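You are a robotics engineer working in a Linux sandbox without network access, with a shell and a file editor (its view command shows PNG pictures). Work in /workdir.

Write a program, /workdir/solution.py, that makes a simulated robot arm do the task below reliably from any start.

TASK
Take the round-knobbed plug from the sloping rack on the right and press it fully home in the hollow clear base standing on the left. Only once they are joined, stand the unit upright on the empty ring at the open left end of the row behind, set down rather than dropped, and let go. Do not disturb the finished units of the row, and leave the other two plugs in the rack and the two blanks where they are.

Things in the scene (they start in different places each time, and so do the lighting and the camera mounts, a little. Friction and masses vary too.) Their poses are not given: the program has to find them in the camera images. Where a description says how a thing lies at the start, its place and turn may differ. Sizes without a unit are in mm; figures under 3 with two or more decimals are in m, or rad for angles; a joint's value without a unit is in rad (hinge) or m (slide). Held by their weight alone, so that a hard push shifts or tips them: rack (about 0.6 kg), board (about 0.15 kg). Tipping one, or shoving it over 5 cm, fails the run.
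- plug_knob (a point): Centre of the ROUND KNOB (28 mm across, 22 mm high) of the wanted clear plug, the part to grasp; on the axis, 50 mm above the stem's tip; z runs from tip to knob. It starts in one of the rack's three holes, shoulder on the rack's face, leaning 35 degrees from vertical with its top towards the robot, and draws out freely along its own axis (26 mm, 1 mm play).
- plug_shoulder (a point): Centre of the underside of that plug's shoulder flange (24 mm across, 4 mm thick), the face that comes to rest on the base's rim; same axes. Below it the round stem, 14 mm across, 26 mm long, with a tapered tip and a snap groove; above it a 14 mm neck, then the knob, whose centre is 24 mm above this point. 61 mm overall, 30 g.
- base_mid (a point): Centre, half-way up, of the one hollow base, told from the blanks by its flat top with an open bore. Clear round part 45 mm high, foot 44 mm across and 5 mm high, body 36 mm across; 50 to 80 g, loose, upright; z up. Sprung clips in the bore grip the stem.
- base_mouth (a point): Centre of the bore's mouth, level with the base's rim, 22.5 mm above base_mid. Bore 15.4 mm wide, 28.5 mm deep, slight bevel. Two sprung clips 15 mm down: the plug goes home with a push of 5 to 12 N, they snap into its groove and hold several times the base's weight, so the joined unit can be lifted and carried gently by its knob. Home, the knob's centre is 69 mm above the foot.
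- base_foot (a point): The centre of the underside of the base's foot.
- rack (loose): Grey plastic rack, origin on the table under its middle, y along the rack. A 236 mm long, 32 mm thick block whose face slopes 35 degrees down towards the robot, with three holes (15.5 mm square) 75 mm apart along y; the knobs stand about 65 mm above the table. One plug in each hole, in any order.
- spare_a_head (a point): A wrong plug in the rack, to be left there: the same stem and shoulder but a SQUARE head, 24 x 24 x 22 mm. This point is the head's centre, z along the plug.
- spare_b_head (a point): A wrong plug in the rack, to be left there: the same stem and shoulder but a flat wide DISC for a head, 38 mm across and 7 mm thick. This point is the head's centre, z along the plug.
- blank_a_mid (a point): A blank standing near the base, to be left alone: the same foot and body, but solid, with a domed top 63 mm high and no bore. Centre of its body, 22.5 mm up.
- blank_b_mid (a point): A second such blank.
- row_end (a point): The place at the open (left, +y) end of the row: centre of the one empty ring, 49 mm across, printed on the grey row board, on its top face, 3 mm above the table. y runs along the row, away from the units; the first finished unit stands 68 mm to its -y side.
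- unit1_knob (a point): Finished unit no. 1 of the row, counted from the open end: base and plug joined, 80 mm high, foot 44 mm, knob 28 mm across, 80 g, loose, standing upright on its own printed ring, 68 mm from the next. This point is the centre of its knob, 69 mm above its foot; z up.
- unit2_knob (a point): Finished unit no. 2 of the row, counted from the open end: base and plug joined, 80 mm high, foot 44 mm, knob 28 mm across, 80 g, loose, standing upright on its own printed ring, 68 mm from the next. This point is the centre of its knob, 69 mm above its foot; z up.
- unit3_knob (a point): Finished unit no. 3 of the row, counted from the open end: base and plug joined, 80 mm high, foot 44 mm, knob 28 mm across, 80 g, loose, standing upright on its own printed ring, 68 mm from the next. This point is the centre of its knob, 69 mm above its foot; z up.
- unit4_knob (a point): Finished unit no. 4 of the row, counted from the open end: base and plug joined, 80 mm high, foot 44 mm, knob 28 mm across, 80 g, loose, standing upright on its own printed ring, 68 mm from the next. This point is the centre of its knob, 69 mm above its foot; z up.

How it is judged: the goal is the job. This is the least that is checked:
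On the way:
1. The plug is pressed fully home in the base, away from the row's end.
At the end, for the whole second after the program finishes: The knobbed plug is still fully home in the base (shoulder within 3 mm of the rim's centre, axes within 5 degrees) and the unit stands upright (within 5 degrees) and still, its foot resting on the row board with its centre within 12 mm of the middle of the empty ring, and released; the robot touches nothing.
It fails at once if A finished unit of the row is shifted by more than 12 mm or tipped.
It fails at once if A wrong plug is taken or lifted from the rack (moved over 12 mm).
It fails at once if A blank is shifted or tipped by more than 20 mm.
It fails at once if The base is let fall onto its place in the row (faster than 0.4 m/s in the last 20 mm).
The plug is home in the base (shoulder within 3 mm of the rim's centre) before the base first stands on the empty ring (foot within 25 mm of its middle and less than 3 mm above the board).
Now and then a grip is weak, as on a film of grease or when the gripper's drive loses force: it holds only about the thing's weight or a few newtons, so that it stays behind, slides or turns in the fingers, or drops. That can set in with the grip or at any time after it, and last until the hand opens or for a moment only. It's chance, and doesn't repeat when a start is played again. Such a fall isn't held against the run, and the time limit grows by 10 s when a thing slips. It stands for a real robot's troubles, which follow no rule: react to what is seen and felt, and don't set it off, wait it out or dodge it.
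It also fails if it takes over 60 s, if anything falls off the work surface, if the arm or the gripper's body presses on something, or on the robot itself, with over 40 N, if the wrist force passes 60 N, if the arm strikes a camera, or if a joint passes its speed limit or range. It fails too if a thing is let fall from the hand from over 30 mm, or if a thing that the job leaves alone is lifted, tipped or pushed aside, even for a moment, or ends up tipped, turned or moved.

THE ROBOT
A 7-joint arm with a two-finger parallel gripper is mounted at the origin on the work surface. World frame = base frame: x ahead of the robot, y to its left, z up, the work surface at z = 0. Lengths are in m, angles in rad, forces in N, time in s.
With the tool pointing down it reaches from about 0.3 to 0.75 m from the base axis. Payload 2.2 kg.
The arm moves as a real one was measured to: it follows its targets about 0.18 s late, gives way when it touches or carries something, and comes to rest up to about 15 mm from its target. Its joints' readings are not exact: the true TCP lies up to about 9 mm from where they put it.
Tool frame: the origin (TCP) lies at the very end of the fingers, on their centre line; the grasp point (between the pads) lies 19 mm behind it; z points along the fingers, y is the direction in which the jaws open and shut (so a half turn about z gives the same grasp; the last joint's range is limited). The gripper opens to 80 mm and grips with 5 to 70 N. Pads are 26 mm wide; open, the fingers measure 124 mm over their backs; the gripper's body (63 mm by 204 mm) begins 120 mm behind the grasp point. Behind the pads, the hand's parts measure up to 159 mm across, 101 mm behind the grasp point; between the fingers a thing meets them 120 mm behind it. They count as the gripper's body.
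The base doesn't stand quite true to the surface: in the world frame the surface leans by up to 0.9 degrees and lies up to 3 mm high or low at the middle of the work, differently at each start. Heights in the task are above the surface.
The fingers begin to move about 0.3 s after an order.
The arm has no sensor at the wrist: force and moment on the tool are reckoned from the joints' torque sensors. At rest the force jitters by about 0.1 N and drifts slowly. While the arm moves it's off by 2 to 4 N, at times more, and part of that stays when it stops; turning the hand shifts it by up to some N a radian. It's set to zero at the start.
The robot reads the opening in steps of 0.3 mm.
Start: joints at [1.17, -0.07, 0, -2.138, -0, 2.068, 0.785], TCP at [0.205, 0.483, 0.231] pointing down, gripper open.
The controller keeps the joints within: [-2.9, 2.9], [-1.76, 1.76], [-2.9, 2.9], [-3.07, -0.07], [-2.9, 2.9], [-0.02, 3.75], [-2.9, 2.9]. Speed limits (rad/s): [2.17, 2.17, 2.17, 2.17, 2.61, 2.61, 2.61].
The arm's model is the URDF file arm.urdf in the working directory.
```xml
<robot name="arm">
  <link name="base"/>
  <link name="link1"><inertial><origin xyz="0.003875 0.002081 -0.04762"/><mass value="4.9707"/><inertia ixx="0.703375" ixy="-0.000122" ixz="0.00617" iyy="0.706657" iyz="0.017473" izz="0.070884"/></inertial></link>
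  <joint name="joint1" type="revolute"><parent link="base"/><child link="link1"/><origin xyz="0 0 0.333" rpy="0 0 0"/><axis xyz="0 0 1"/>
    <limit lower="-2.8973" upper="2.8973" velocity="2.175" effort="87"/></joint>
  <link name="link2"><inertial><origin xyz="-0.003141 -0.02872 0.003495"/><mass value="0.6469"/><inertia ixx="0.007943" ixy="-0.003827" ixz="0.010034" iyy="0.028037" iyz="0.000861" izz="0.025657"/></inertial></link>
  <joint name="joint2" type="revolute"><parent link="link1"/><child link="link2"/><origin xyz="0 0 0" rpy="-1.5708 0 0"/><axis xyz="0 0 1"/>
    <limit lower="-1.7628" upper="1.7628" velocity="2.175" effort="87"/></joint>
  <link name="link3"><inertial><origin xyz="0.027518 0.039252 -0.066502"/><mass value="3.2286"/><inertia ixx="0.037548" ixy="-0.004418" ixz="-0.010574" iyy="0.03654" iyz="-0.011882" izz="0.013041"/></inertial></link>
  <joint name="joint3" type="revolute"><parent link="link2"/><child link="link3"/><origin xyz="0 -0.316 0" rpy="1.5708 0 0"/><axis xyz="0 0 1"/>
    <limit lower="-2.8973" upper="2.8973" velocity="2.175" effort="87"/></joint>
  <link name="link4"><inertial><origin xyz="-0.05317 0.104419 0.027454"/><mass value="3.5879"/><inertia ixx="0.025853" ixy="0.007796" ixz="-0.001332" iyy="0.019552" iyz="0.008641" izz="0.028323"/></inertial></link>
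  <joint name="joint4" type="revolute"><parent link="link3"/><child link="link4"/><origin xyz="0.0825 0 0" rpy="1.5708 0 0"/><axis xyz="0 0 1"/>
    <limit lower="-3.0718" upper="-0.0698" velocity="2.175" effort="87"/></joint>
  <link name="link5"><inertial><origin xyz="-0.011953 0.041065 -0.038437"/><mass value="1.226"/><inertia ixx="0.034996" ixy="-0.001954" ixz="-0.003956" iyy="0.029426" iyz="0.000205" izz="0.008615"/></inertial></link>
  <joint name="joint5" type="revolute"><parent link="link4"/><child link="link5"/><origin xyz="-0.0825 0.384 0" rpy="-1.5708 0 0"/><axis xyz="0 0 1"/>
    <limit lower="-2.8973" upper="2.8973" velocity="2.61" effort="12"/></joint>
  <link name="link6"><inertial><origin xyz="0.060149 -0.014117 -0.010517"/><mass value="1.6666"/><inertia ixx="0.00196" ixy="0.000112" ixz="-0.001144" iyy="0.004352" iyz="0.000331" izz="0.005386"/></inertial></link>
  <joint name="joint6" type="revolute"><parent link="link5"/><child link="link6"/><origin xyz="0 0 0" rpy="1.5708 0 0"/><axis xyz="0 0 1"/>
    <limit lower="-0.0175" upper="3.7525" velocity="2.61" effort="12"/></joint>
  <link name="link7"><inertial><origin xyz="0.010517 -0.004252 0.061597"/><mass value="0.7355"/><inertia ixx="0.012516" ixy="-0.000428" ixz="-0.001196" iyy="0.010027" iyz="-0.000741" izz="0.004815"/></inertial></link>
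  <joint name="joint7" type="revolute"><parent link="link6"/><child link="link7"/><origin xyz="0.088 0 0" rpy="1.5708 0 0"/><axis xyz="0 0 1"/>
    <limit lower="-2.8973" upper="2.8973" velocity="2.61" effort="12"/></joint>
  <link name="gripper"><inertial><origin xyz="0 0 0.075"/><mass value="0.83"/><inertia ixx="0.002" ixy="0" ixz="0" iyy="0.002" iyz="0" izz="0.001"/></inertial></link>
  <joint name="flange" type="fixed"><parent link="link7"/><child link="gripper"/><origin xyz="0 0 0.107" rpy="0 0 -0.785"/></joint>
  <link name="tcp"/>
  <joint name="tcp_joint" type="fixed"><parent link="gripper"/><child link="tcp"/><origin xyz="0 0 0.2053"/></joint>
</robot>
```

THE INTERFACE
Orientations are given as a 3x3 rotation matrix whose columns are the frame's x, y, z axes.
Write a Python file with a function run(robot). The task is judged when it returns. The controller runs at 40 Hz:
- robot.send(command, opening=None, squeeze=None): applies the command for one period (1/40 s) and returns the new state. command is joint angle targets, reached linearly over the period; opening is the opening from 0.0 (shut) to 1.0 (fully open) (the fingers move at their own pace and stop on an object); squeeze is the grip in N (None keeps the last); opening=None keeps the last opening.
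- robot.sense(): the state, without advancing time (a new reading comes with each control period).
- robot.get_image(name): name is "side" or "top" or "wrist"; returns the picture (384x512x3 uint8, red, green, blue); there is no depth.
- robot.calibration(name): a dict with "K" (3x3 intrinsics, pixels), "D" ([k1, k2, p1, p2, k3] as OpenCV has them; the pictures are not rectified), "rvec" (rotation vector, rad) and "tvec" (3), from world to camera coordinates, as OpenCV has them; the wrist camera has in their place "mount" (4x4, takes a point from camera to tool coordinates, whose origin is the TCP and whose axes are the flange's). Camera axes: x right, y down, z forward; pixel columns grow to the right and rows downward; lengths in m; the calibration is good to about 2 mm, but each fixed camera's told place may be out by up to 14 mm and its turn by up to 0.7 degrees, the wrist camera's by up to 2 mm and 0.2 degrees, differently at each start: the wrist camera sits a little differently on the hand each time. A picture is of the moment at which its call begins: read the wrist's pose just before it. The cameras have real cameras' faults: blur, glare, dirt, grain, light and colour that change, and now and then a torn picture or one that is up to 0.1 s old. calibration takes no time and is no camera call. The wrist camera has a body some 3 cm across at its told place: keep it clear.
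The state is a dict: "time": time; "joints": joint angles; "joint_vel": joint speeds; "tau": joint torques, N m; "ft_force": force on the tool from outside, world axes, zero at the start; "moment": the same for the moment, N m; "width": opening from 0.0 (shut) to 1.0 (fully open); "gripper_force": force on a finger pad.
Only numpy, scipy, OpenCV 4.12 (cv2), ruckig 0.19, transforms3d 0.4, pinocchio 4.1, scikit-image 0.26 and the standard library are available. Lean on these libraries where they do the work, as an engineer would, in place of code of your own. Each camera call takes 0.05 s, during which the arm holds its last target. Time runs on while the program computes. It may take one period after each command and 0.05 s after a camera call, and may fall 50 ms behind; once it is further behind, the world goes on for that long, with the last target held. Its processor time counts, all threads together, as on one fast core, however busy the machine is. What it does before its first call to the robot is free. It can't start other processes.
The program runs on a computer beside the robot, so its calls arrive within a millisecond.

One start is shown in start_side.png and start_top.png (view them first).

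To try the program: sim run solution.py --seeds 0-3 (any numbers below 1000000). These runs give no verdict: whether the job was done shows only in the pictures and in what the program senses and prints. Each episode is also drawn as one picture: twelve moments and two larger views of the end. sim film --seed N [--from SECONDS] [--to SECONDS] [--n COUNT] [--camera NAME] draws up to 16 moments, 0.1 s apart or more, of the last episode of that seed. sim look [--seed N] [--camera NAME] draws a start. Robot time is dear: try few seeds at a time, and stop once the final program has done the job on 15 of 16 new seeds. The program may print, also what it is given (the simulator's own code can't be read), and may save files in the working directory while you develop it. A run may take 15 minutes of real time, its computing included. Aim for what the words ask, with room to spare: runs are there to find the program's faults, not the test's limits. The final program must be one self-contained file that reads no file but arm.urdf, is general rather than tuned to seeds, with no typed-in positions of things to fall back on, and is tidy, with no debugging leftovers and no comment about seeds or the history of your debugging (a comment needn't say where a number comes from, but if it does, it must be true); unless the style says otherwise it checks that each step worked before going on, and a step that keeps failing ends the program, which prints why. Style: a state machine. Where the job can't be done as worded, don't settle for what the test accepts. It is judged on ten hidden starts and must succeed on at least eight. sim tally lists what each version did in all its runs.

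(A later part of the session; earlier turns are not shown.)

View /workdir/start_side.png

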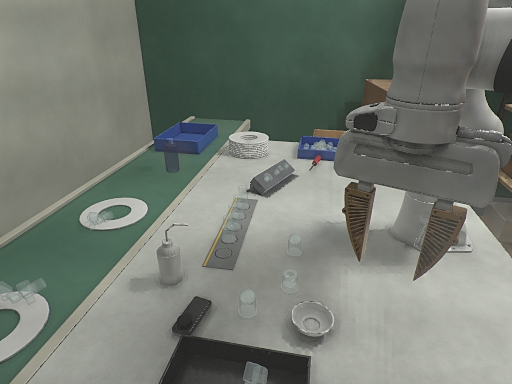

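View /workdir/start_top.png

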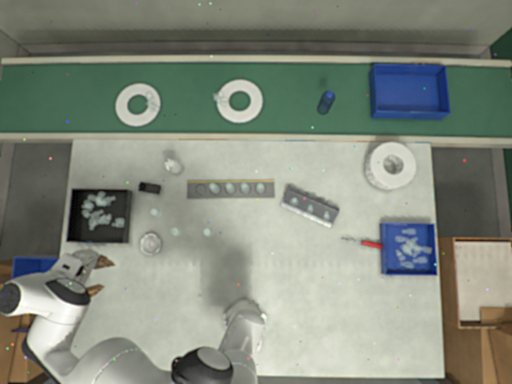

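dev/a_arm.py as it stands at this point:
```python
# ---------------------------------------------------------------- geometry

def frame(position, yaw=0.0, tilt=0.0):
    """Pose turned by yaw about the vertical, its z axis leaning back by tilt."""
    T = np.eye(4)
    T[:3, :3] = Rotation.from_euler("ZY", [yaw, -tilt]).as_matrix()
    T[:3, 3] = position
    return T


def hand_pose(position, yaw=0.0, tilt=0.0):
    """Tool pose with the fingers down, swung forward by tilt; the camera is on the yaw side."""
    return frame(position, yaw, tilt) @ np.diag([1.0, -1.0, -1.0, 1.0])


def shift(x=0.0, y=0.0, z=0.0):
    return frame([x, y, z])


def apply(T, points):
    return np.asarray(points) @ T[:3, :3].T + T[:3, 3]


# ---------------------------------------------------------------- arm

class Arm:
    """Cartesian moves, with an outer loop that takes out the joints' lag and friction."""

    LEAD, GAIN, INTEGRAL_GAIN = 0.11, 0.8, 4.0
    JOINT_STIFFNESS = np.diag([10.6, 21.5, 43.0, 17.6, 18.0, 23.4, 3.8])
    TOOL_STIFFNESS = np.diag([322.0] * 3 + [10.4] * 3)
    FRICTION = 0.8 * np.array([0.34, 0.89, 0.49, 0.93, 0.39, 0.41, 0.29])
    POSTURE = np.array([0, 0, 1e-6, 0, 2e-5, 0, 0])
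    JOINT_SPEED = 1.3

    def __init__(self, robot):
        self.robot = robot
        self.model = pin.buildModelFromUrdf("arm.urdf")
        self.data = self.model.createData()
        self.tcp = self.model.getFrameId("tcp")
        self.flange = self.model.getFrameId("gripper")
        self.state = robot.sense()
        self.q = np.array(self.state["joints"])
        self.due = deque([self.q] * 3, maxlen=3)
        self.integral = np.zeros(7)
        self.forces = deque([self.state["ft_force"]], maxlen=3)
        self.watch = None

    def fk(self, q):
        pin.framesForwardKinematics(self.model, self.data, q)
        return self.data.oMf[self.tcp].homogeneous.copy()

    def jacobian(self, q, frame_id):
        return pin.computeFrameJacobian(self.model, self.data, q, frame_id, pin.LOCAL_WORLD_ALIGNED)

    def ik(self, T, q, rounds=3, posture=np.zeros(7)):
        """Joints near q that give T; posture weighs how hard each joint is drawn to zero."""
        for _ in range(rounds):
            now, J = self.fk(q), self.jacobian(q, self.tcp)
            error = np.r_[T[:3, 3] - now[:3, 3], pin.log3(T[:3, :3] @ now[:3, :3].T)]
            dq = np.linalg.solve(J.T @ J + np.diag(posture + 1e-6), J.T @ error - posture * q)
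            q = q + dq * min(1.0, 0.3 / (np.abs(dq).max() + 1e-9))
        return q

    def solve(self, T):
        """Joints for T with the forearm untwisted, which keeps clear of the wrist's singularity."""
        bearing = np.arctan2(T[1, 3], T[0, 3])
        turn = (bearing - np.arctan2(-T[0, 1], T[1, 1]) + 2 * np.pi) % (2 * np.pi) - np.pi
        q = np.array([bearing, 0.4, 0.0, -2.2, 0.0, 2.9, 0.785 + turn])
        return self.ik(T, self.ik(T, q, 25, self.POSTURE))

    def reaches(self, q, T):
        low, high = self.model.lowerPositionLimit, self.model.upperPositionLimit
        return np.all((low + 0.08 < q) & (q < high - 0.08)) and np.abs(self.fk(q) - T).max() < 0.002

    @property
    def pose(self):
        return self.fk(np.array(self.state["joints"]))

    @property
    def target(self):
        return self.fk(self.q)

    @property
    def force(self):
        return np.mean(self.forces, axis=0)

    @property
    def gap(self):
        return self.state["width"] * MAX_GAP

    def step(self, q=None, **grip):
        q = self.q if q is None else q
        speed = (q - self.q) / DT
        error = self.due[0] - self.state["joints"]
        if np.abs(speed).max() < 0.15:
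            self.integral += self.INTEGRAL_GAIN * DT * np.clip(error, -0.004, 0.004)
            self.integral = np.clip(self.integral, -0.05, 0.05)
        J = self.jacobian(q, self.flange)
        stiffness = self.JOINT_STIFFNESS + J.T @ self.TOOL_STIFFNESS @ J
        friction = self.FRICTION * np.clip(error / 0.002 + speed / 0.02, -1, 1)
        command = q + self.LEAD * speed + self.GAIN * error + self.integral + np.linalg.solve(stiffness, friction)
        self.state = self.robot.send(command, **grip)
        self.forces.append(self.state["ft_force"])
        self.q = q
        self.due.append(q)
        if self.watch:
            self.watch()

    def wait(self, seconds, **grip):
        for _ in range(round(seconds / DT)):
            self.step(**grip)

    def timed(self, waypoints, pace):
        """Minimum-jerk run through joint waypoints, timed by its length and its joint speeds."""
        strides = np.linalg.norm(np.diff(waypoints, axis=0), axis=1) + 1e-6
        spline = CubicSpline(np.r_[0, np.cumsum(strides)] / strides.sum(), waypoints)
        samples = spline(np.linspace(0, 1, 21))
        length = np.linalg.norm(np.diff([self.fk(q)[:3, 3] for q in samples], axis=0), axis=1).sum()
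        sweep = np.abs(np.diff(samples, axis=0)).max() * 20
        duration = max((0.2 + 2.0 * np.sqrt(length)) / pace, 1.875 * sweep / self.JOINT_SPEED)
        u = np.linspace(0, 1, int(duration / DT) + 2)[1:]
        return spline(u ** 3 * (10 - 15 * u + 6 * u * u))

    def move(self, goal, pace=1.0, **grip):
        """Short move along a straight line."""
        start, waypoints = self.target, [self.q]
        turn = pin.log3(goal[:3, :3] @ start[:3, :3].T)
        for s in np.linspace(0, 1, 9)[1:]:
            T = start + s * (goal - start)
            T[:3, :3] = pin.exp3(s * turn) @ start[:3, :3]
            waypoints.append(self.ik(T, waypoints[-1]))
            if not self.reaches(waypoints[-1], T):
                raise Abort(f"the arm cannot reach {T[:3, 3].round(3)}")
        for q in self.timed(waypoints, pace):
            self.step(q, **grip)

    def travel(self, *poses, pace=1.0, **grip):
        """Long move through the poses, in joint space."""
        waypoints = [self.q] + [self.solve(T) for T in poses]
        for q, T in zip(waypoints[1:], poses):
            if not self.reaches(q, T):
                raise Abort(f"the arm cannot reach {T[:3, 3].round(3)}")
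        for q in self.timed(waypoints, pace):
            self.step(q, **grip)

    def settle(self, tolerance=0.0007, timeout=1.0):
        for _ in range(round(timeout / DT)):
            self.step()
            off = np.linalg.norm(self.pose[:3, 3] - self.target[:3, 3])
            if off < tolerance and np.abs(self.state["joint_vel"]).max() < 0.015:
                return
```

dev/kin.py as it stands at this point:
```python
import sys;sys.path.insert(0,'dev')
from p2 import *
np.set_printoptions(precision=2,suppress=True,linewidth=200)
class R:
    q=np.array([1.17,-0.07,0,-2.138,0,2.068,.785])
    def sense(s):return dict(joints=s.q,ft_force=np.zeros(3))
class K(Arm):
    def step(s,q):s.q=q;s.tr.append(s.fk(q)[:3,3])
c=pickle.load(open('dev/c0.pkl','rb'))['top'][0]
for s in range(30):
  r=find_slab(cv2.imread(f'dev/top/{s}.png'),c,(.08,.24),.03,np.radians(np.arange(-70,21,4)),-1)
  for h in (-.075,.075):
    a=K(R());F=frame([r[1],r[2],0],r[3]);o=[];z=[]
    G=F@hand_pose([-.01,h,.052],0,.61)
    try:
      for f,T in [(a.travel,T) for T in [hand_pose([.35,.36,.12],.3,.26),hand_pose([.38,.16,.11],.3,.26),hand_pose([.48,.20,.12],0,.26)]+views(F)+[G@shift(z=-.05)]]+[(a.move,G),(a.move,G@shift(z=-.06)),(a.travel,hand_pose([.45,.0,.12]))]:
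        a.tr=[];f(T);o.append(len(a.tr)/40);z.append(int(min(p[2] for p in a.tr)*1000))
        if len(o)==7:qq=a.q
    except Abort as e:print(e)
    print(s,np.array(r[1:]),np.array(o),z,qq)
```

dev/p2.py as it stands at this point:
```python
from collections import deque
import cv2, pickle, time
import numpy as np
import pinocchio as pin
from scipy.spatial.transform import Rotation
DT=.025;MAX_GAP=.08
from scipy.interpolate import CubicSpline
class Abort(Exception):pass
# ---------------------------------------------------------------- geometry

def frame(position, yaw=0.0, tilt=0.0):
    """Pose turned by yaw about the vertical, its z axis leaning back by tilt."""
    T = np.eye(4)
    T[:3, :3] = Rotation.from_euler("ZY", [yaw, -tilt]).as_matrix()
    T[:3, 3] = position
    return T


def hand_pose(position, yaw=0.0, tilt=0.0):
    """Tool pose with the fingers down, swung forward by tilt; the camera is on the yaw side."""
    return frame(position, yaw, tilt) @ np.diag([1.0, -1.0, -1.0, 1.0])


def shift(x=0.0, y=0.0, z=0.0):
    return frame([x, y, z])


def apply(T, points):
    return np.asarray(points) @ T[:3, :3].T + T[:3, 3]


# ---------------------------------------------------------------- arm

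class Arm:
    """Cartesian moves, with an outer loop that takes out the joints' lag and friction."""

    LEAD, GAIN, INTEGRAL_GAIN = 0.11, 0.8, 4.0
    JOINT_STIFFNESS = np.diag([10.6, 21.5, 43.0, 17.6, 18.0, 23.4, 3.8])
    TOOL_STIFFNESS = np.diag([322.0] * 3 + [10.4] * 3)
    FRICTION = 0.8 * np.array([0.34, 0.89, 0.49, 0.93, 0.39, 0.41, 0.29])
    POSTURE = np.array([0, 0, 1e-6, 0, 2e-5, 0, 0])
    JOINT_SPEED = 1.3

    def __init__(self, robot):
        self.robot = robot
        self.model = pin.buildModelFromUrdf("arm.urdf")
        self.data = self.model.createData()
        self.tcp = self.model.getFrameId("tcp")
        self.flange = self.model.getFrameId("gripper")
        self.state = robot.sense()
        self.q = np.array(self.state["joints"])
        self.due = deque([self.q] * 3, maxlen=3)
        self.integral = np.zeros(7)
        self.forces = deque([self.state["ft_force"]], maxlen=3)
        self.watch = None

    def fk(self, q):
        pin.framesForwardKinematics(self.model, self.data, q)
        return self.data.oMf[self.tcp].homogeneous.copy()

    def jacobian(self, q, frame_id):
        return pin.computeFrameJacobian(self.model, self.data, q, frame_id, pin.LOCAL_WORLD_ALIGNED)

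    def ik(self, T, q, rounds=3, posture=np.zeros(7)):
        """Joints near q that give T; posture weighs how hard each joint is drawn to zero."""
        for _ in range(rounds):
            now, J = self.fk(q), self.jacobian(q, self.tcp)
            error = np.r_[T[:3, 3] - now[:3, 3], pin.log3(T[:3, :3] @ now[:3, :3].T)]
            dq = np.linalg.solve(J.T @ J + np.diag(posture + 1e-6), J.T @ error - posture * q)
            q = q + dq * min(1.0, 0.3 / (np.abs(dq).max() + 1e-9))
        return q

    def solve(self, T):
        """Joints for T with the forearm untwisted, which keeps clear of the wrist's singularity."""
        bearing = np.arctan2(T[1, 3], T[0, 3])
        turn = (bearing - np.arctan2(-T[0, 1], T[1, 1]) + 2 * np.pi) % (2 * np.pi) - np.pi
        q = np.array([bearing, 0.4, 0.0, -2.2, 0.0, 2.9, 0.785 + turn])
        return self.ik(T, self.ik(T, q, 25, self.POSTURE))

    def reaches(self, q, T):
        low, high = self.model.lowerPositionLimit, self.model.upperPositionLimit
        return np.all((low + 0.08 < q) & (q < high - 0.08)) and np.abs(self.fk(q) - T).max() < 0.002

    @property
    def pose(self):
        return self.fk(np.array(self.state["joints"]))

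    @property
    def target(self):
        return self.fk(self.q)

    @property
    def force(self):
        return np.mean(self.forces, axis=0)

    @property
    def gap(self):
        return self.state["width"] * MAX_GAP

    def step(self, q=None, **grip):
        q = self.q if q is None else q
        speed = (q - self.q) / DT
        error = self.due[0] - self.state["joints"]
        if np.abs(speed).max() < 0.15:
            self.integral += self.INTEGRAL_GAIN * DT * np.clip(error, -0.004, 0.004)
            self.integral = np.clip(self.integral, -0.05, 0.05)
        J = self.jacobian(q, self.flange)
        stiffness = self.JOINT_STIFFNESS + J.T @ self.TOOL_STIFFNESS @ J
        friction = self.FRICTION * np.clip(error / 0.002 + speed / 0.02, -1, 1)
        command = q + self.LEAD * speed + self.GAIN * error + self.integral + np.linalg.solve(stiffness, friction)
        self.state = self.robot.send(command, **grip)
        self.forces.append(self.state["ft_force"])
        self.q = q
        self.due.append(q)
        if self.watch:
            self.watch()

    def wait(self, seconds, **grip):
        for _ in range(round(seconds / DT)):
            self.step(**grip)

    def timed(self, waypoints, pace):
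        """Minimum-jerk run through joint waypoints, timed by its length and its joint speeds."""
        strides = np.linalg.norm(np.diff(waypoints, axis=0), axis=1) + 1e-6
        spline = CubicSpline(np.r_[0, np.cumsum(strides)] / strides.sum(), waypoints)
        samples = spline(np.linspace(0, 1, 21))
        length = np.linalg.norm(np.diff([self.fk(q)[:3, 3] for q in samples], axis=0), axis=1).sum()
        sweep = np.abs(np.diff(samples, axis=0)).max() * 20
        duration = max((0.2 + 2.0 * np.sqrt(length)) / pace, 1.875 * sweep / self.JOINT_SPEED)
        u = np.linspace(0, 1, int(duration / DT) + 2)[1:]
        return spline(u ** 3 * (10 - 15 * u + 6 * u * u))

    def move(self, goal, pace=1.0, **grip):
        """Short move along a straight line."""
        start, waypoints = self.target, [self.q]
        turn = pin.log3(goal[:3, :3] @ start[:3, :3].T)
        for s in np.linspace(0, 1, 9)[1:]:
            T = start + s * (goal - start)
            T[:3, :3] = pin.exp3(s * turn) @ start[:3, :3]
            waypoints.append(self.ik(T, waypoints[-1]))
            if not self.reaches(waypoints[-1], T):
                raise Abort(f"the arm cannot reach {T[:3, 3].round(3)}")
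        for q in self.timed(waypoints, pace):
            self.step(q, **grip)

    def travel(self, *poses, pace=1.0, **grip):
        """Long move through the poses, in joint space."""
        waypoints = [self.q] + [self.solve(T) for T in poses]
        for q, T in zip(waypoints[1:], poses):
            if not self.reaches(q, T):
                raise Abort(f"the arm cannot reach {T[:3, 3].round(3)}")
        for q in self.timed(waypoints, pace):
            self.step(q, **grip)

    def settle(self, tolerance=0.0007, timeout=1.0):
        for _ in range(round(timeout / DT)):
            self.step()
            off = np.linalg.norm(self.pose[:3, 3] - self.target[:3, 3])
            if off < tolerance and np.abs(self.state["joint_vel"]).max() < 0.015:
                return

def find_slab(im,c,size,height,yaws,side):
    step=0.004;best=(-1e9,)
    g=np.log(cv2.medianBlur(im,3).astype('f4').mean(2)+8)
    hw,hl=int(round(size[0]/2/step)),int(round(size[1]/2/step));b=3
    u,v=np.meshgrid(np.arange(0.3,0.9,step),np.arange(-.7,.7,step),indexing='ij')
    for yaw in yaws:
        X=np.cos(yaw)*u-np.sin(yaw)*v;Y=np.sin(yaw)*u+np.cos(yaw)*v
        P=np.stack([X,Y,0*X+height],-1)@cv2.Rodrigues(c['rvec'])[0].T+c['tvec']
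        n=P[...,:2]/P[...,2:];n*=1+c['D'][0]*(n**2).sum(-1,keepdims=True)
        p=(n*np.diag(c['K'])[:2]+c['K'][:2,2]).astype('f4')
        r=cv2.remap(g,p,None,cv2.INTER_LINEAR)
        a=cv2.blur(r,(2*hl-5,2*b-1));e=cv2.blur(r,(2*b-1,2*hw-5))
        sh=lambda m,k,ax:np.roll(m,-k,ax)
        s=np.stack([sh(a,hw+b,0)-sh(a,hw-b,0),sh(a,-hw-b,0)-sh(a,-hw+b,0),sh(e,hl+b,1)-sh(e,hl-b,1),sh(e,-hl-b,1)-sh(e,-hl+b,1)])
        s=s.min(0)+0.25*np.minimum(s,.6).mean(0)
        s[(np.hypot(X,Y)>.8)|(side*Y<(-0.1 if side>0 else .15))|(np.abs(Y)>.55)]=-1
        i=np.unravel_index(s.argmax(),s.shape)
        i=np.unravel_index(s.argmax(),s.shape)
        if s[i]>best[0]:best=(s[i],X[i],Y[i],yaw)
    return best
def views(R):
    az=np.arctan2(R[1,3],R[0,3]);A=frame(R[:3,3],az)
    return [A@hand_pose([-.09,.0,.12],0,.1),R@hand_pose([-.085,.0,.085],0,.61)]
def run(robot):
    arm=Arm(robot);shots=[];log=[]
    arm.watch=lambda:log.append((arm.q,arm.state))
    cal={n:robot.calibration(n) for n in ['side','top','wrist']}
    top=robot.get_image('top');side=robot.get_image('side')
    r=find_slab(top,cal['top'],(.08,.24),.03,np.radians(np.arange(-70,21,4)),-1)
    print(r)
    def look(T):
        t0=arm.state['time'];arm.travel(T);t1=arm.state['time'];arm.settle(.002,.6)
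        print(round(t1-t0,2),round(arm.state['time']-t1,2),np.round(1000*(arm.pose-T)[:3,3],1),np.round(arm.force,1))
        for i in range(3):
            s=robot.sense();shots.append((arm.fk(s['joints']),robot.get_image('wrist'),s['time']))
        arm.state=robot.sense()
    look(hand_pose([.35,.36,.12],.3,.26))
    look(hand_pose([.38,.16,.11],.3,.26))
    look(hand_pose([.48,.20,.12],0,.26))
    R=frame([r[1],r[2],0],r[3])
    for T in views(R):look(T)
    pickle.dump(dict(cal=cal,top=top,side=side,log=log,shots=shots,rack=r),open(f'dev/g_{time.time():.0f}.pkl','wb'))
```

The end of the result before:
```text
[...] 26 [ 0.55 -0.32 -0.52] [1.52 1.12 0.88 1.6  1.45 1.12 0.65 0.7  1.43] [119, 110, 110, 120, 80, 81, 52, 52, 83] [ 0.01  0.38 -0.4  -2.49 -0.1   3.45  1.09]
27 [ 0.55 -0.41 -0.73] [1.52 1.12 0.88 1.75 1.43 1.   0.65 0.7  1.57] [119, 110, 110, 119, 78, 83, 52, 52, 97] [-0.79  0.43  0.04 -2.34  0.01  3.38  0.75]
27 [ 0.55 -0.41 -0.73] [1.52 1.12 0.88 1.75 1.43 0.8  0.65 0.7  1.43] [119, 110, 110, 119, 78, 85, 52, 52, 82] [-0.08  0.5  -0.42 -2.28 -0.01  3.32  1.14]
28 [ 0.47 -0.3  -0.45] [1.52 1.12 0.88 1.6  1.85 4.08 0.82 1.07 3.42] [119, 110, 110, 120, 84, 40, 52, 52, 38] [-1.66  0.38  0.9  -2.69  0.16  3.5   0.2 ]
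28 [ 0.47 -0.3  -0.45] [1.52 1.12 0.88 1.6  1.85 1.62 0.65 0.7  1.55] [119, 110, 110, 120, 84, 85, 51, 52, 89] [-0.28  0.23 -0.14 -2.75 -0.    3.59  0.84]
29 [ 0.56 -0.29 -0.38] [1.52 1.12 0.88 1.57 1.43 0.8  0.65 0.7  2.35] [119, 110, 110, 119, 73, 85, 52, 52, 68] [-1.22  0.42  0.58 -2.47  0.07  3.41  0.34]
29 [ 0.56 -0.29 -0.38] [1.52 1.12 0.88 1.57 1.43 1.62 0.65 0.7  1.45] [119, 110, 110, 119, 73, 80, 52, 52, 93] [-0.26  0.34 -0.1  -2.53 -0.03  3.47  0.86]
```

```bash
cd /workdir; python - <<'E'
s=open('dev/a_arm.py').read()
i=s.index('    def travel(');j=s.index('    def settle')
s=s[:i]+'''    def travel(self, *poses, pace=1.0, **grip):
        """Long move: the TCP runs on a curve through the poses, the posture blends in joint space."""
        postures = [self.q] + [self.solve(T) for T in poses]
        for q, T in zip(postures[1:], poses):
            if not self.reaches(q, T):
                raise Abort(f"the arm cannot reach {T[:3, 3].round(3)}")
        knots = np.r_[0, np.cumsum(np.linalg.norm(np.diff(postures, axis=0), axis=1) + 1e-6)]
        s = np.linspace(0, knots[-1], 15)
        waypoints = PchipInterpolator(knots, postures)(s)
        points = PchipInterpolator(knots, [self.fk(q)[:3, 3] for q in postures])(s)
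        for q, point in zip(waypoints, points):
            for _ in range(2):
                q += np.linalg.pinv(self.jacobian(q, self.tcp)[:3]) @ (point - self.fk(q)[:3, 3])
        for q in self.timed(waypoints, pace):
            self.step(q, **grip)

'''+s[j:]
open('dev/a_arm.py','w').write(s)
E
echo "from scipy.interpolate import PchipInterpolator" >> dev/head.py
cat > dev/b_top.py <<'E'
def find_slab(view, size, height, yaws, allowed):
    """Rough pose of a rectangle darker than the table, with x across it and y along it."""
    step, band = 0.004, 3
    across, along = (round(side / 2 / step) for side in size)
    grey = np.log(cv2.medianBlur(view.image, 3).mean(2, dtype=np.float32) + 8)
    u, v = np.meshgrid(np.arange(0.3, 0.9, step), np.arange(-0.6, 0.6, step), indexing="ij")
    best_score, best = 0.03, None
    for yaw in yaws:
        points = apply(frame([0, 0, height], yaw), np.dstack([u, v, 0 * u]))
        flat = cv2.remap(grey, view.project(points).astype(np.float32), None, cv2.INTER_LINEAR)
        side = cv2.blur(flat, (along // 2 * 2 - 3, 2 * band - 1))
        end = cv2.blur(flat, (2 * band - 1, 2 * across - 5))
        steps = [np.roll(side, (a * (across + band), half), (0, 1)) - np.roll(side, (a * (across - band), half), (0, 1))
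                 for a in (-1, 1) for half in (-along // 2, along // 2)]
        steps += [np.roll(end, a * (along + band), 1) - np.roll(end, a * (along - band), 1) for a in (-1, 1)]
        score = (np.min(steps, 0) + np.minimum(steps, 0.4).mean(0)) * allowed(points[..., 0], points[..., 1])
        peak = np.unravel_index(score.argmax(), score.shape)
        if score[peak] > best_score:
            best_score, best = score[peak], frame(points[peak] * [1, 1, 0], yaw)
    return best
E
cat > dev/b_view.py <<'E'
class View:
    """A picture with the pose and the optics of the camera that took it."""

    def __init__(self, image, camera, calibration):
        self.image, self.camera = image, camera
        self.eye = camera[:3, 3]
        self.K, self.k1 = np.asarray(calibration["K"]), calibration["D"][0]

    def project(self, points):
        local = (points - self.eye) @ self.camera[:3, :3]
        flat = local[..., :2] / np.maximum(local[..., 2:], 0.01)
        if self.k1:
            flat = flat * (1 + self.k1 * (flat ** 2).sum(-1, keepdims=True))
        return flat * (self.K[0, 0], self.K[1, 1]) + self.K[:2, 2]


def fixed_camera(calibration):
    T = np.eye(4)
    T[:3, :3] = cv2.Rodrigues(np.asarray(calibration["rvec"], float))[0]
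    T[:3, 3] = calibration["tvec"]
    return np.linalg.inv(T)

E
cat > dev/t_top.py <<'E'
for f in ['head','a_arm','b_view','b_top']:exec(open(f'dev/{f}.py').read())
c=pickle.load(open('dev/c0.pkl','rb'))['top'][0];out=[]
for s in range(30):
    im=cv2.imread(f'dev/top/{s}.png');v=View(im.copy(),fixed_camera(c),c);t=time.time()
    r=find_slab(v,(.088,.24),.03,np.radians(np.arange(-64,9,4)),lambda x,y:(y<-.15)&(np.hypot(x,y)<.8))
    b=find_slab(v,(.084,.405),.0,np.radians(np.arange(-15,16,3)),lambda x,y:(y>-.15)&(np.hypot(x,y)<.8))
    for T,sz,h in ((r,(.088,.24),.03),(b,(.084,.405),0)):
        cv2.polylines(im,[v.project(apply(T,[[i*sz[0]/2,j*sz[1]/2,h] for i,j in((1,1),(1,-1),(-1,-1),(-1,1))])).round().astype('i4')],True,(0,0,255))
    out.append(im[130:250,140:400])
print(time.time()-t)
cv2.imwrite('dev/o.png',cv2.resize(np.vstack([np.hstack(out[i:i+5]) for i in range(0,30,5)]),None,fx=1.3,fy=1.3))
E
OMP_NUM_THREADS=1 python dev/t_top.py
(cat dev/head.py dev/a_arm.py dev/b_view.py dev/b_top.py; cat <<'E'
def views(R):
    az=np.arctan2(R[1,3],R[0,3]);A=frame(R[:3,3],az)
    return [A@hand_pose([-.09,.0,.12],0,.1),R@hand_pose([-.085,.0,.085],0,.61)]
def rack(im,c):return find_slab(View(im,fixed_camera(c),c),(.088,.24),.03,np.radians(np.arange(-64,9,4)),lambda x,y:(y<-.15)&(np.hypot(x,y)<.8))
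def run(robot):
    arm=Arm(robot);shots=[];log=[]
    arm.watch=lambda:log.append((arm.q,arm.state))
    cal={n:robot.calibration(n) for n in ['side','top','wrist']}
    top=robot.get_image('top');side=robot.get_image('side')
    R=rack(top,cal['top'])
    def look(T):
        t0=arm.state['time'];arm.travel(T);t1=arm.state['time'];arm.settle(.002,.6)
        print(round(t1-t0,2),round(arm.state['time']-t1,2),np.round(1000*(arm.pose-T)[:3,3],1),np.round(arm.force,1))
        for i in range(3):
            s=robot.sense();shots.append((arm.fk(s['joints']),robot.get_image('wrist'),s['time']))
        arm.state=robot.sense()
    look(hand_pose([.35,.36,.12],.3,.26))
    look(hand_pose([.38,.16,.11],.3,.26))
    look(hand_pose([.48,.20,.12],0,.26))
    for T in views(R):look(T)
    pickle.dump(dict(cal=cal,top=top,side=side,log=log,shots=shots,rack=R),open(f'dev/g_{time.time():.0f}.pkl','wb'))
E
) > dev/p2.py
sed -i 's/^  r=find_slab.*/  F=rack(cv2.imread(f"dev\/top\/{s}.png"),c)/; s/F=frame(\[r\[1\],r\[2\],0\],r\[3\]);//; s/np.array(r\[1:\]),//' dev/kin.py;  OMP_NUM_THREADS=1 python dev/kin.py | awk 'NR%5==2 || /cannot/'
```

View /workdir/dev/o.png

```text
0.1864933967590332
0 [1.55 1.1  0.9  1.55 1.5  0.8  0.65 0.7  1.35] [119, 110, 110, 119, 85, 85, 52, 52, 101] [ 0.13  0.48 -0.4  -2.3  -0.02  3.34  1.12]
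3 [1.55 1.1  0.9  1.55 2.75 0.8  0.72 0.95 3.77] [119, 110, 110, 119, 84, 85, 52, 52, 101] [-1.51  0.38  0.81 -2.63  0.14  3.48  0.23]
5 [1.55 1.1  0.9  1.57 1.5  1.02 0.65 0.7  1.48] [119, 110, 110, 119, 85, 85, 52, 52, 101] [ 0.    0.39 -0.36 -2.46 -0.07  3.43  1.06]
8 [1.55 1.1  0.9  1.48 1.55 1.82 0.65 0.95 2.85] [119, 110, 110, 119, 84, 85, 52, 52, 101] [-1.24  0.34  0.7  -2.65  0.24  3.53  0.32]
the arm cannot reach [-0.31 -0.44  0.09]
10 [1.55 1.1  0.9  4.67] [119, 110, 110, 118] [-0.57  0.47  0.14 -2.28  0.01  3.35  0.67]
the arm cannot reach [-0.31 -0.44  0.09]
12 [1.55 1.1  0.9  1.52 1.52 1.65 0.65 0.7  2.12] [119, 110, 110, 119, 84, 85, 51, 52, 101] [-0.99  0.34  0.41 -2.57  0.14  3.49  0.49]
14 [1.55 1.1  0.9  1.7  1.5  0.8  0.65 0.7  1.4 ] [119, 110, 110, 119, 85, 85, 52, 52, 101] [-0.26  0.46 -0.24 -2.29 -0.02  3.35  0.99]
17 [1.55 1.1  0.9  1.77 1.5  0.8  0.65 0.7  2.08] [119, 110, 110, 119, 84, 85, 52, 52, 101] [-0.97  0.47  0.13 -2.26  0.01  3.34  0.67]
19 [1.55 1.1  0.9  1.68 2.   0.8  0.65 0.7  2.1 ] [119, 110, 110, 119, 84, 85, 52, 52, 101] [ 0.29  0.52 -0.74 -2.38 -0.01  3.29  1.41]
22 [1.55 1.1  0.9  1.7  1.48 0.8  0.65 0.7  2.48] [119, 110, 110, 119, 84, 85, 52, 52, 101] [-1.2   0.54  0.44 -2.2  -0.    3.27  0.4 ]
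24 [1.55 1.1  0.9  1.75 1.5  0.85 0.65 0.7  1.45] [119, 110, 110, 119, 85, 85, 52, 52, 101] [-0.34  0.44 -0.24 -2.34 -0.03  3.37  0.98]
27 [1.55 1.1  0.9  1.7  1.48 1.02 0.65 0.7  1.52] [119, 110, 110, 119, 84, 85, 52, 52, 101] [-0.7   0.42 -0.05 -2.35 -0.01  3.39  0.83]
29 [1.55 1.1  0.9  1.55 1.52 1.52 0.65 0.7  1.5 ] [119, 110, 110, 119, 84, 85, 51, 52, 101] [-0.11  0.35 -0.24 -2.51 -0.07  3.46  0.97]
```

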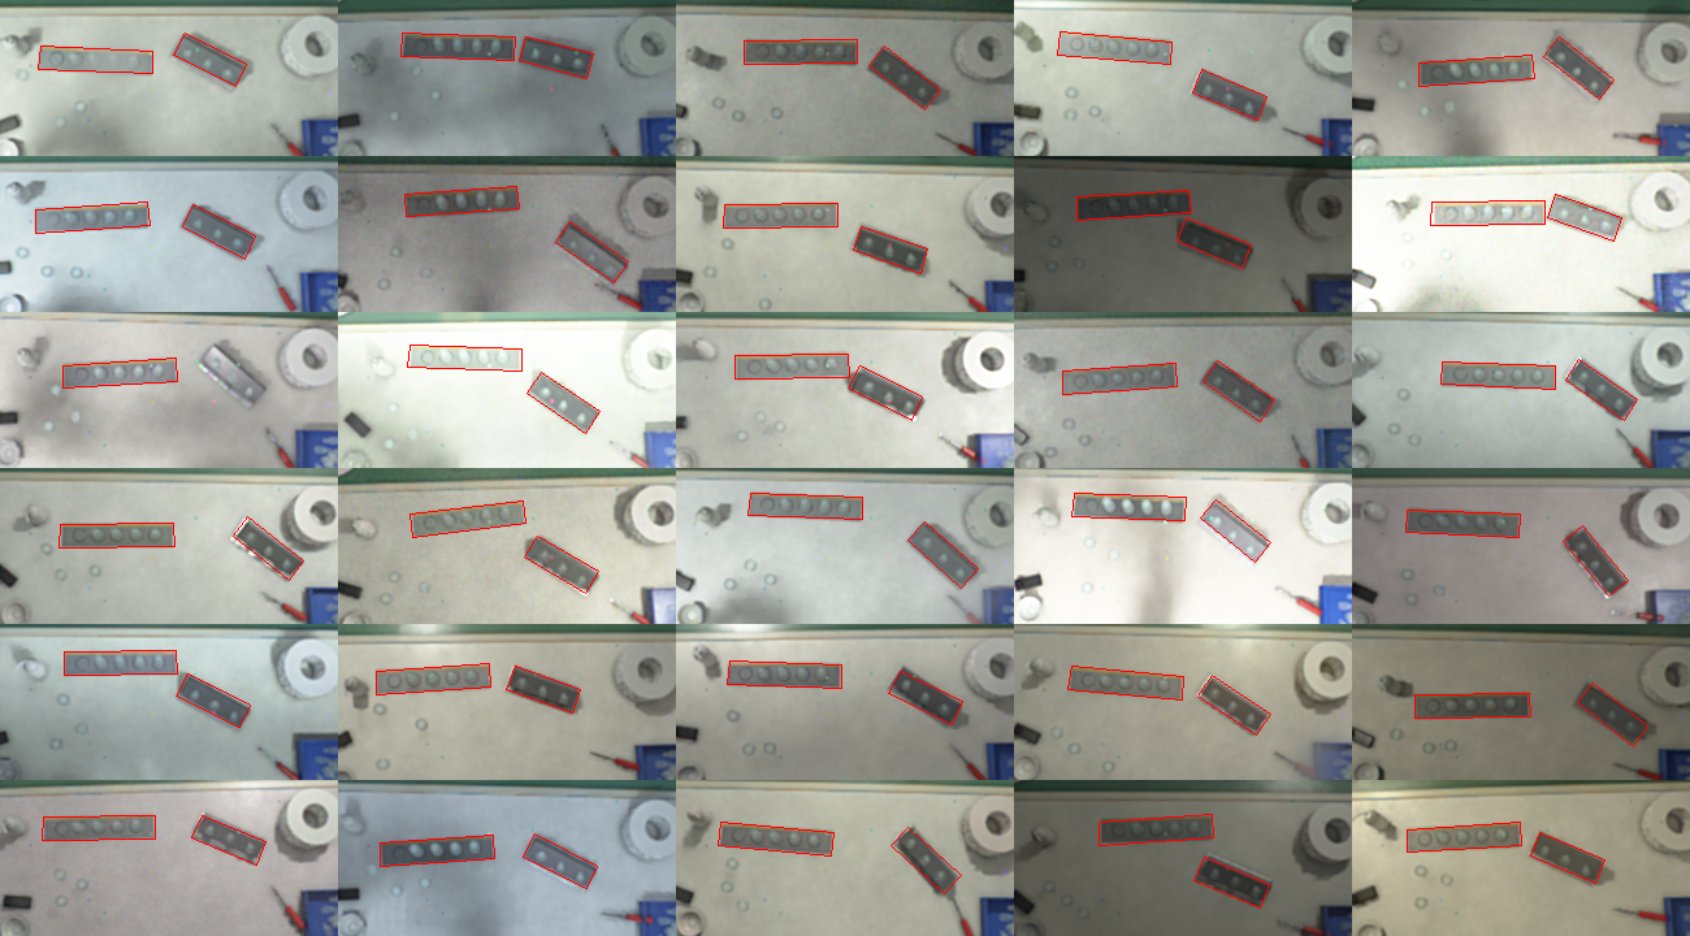

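```bash
cd /workdir; sed -i 's/(y<-.15)&/(y<-.15)\&(x>.35)\&/' dev/p2.py dev/t_top.py; OMP_NUM_THREADS=1 python dev/kin.py | grep -E "^10 |cannot"; for s in 1 8 9 10; do sim run dev/p2.py --seeds $s; mv dev/g_*.pkl dev/g$s.pkl || break; done
python -c "
import cv2,numpy as np,pickle
for k,ss in enumerate([(0,3,6),(9,12)]):
  rows=[np.hstack([pickle.load(open(f'dev/g{s}.pkl','rb'))['shots'][i][1][:280,:,::-1] for i in ss]) for s in (1,4,5,8,9,10)]
  cv2.imwrite(f'dev/o{k}.png',np.vstack(rows))
"
```

View /workdir/dev/o0.png

View /workdir/dev/o1.png

```text
10 [1.55 1.1  0.9  2.27 1.52 0.8  0.65 0.7  3.4 ] [119, 110, 110, 119, 84, 85, 52, 52, 101] [-1.72  0.97  0.63 -1.44 -0.01  2.67 -0.22]
10 [1.55 1.1  0.9  2.27 1.52 0.8  0.65 0.7  3.3 ] [119, 110, 110, 119, 84, 85, 52, 52, 101] [-1.75  0.74  0.71 -1.96 -0.02  2.99 -0.06]
seed 1: ran (10.54 s, 0.09 s of it while the program computed)
  peaks (forces smoothed over 0.04 s; joint_speed as a share of its limit): {'wrist_N': 2.35, 'joint_speed': 0.59}
  printed:
    1.74 0.22 [-1.1  0.5 -0.4] [-3.4 -0.6  0.2]
    1.1 0.23 [-0.5  1.6 -0.5] [-3.9  0.2 -0.1]
    0.9 0.6 [-0.4 -0.  -0.3] [-4.2  0.9  0.1]
    1.55 0.43 [1.4 1.2 0.6] [-4.6  2.  -0. ]
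    1.47 0.25 [0.  0.5 0.8] [-5.4  1.3 -2.2]
seed 1 drawn, picture: /workdir/pics/film_10_1.png
1 run
seed 8: ran (11.57 s, 0.1 s of it while the program computed)
  peaks (forces smoothed over 0.04 s; joint_speed as a share of its limit): {'wrist_N': 2.08, 'joint_speed': 0.59}
  printed:
    1.75 0.23 [-1.1  0.5 -0.4] [-2.1  4.3 -1.2]
    1.1 0.23 [-0.5  1.6 -0.5] [-2.6  3.5 -1.2]
    0.9 0.6 [-0.4 -0.  -0.3] [-1.6  5.8 -0.4]
    1.5 0.33 [1.  1.7 0. ] [ 0.2  8.1 -1.7]
    2.6 0.3 [-1.5  0.1 -1.2] [-3.   7.  -2.4]
seed 8 drawn, picture: /workdir/pics/film_11_8.png
1 run
seed 9: ran (10.52 s)
  peaks (forces smoothed over 0.04 s; joint_speed as a share of its limit): {'wrist_N': 2.47, 'joint_speed': 0.59}
  printed:
    1.65 0.23 [-1.1  0.5 -0.4] [-1.9 -2.5 -1.9]
    1.1 0.23 [-0.5  1.6 -0.5] [-2.7 -2.4 -2.9]
    0.9 0.6 [-0.4 -0.1 -0.3] [-2.6 -1.6 -0.1]
    1.65 0.42 [1.5 1.1 0.5] [-3.8 -2.7 -1.7]
    1.47 0.22 [-0.3  0.2  0.7] [-3.9 -1.9 -1.6]
seed 9 drawn, picture: /workdir/pics/film_12_9.png
1 run
seed 10: ran (11.39 s, 0.07 s of it while the program computed)
  peaks (forces smoothed over 0.04 s; joint_speed as a share of its limit): {'wrist_N': 2.59, 'joint_speed': 0.59}
  printed:
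    1.72 0.23 [-1.1  0.5 -0.4] [-0.2  0.9  0.7]
    1.1 0.23 [-0.6  1.6 -0.6] [0.5 1.7 1. ]
    0.9 0.6 [-0.4 -0.  -0.3] [ 0.8  1.6 -0.5]
    2.2 0.35 [1.3 1.  1.1] [1.8 0.7 0.5]
    1.53 0.5 [-0.9 -0.4  0.5] [0.8 1.3 0.6]
seed 10 drawn, picture: /workdir/pics/film_13_10.png
1 run
```

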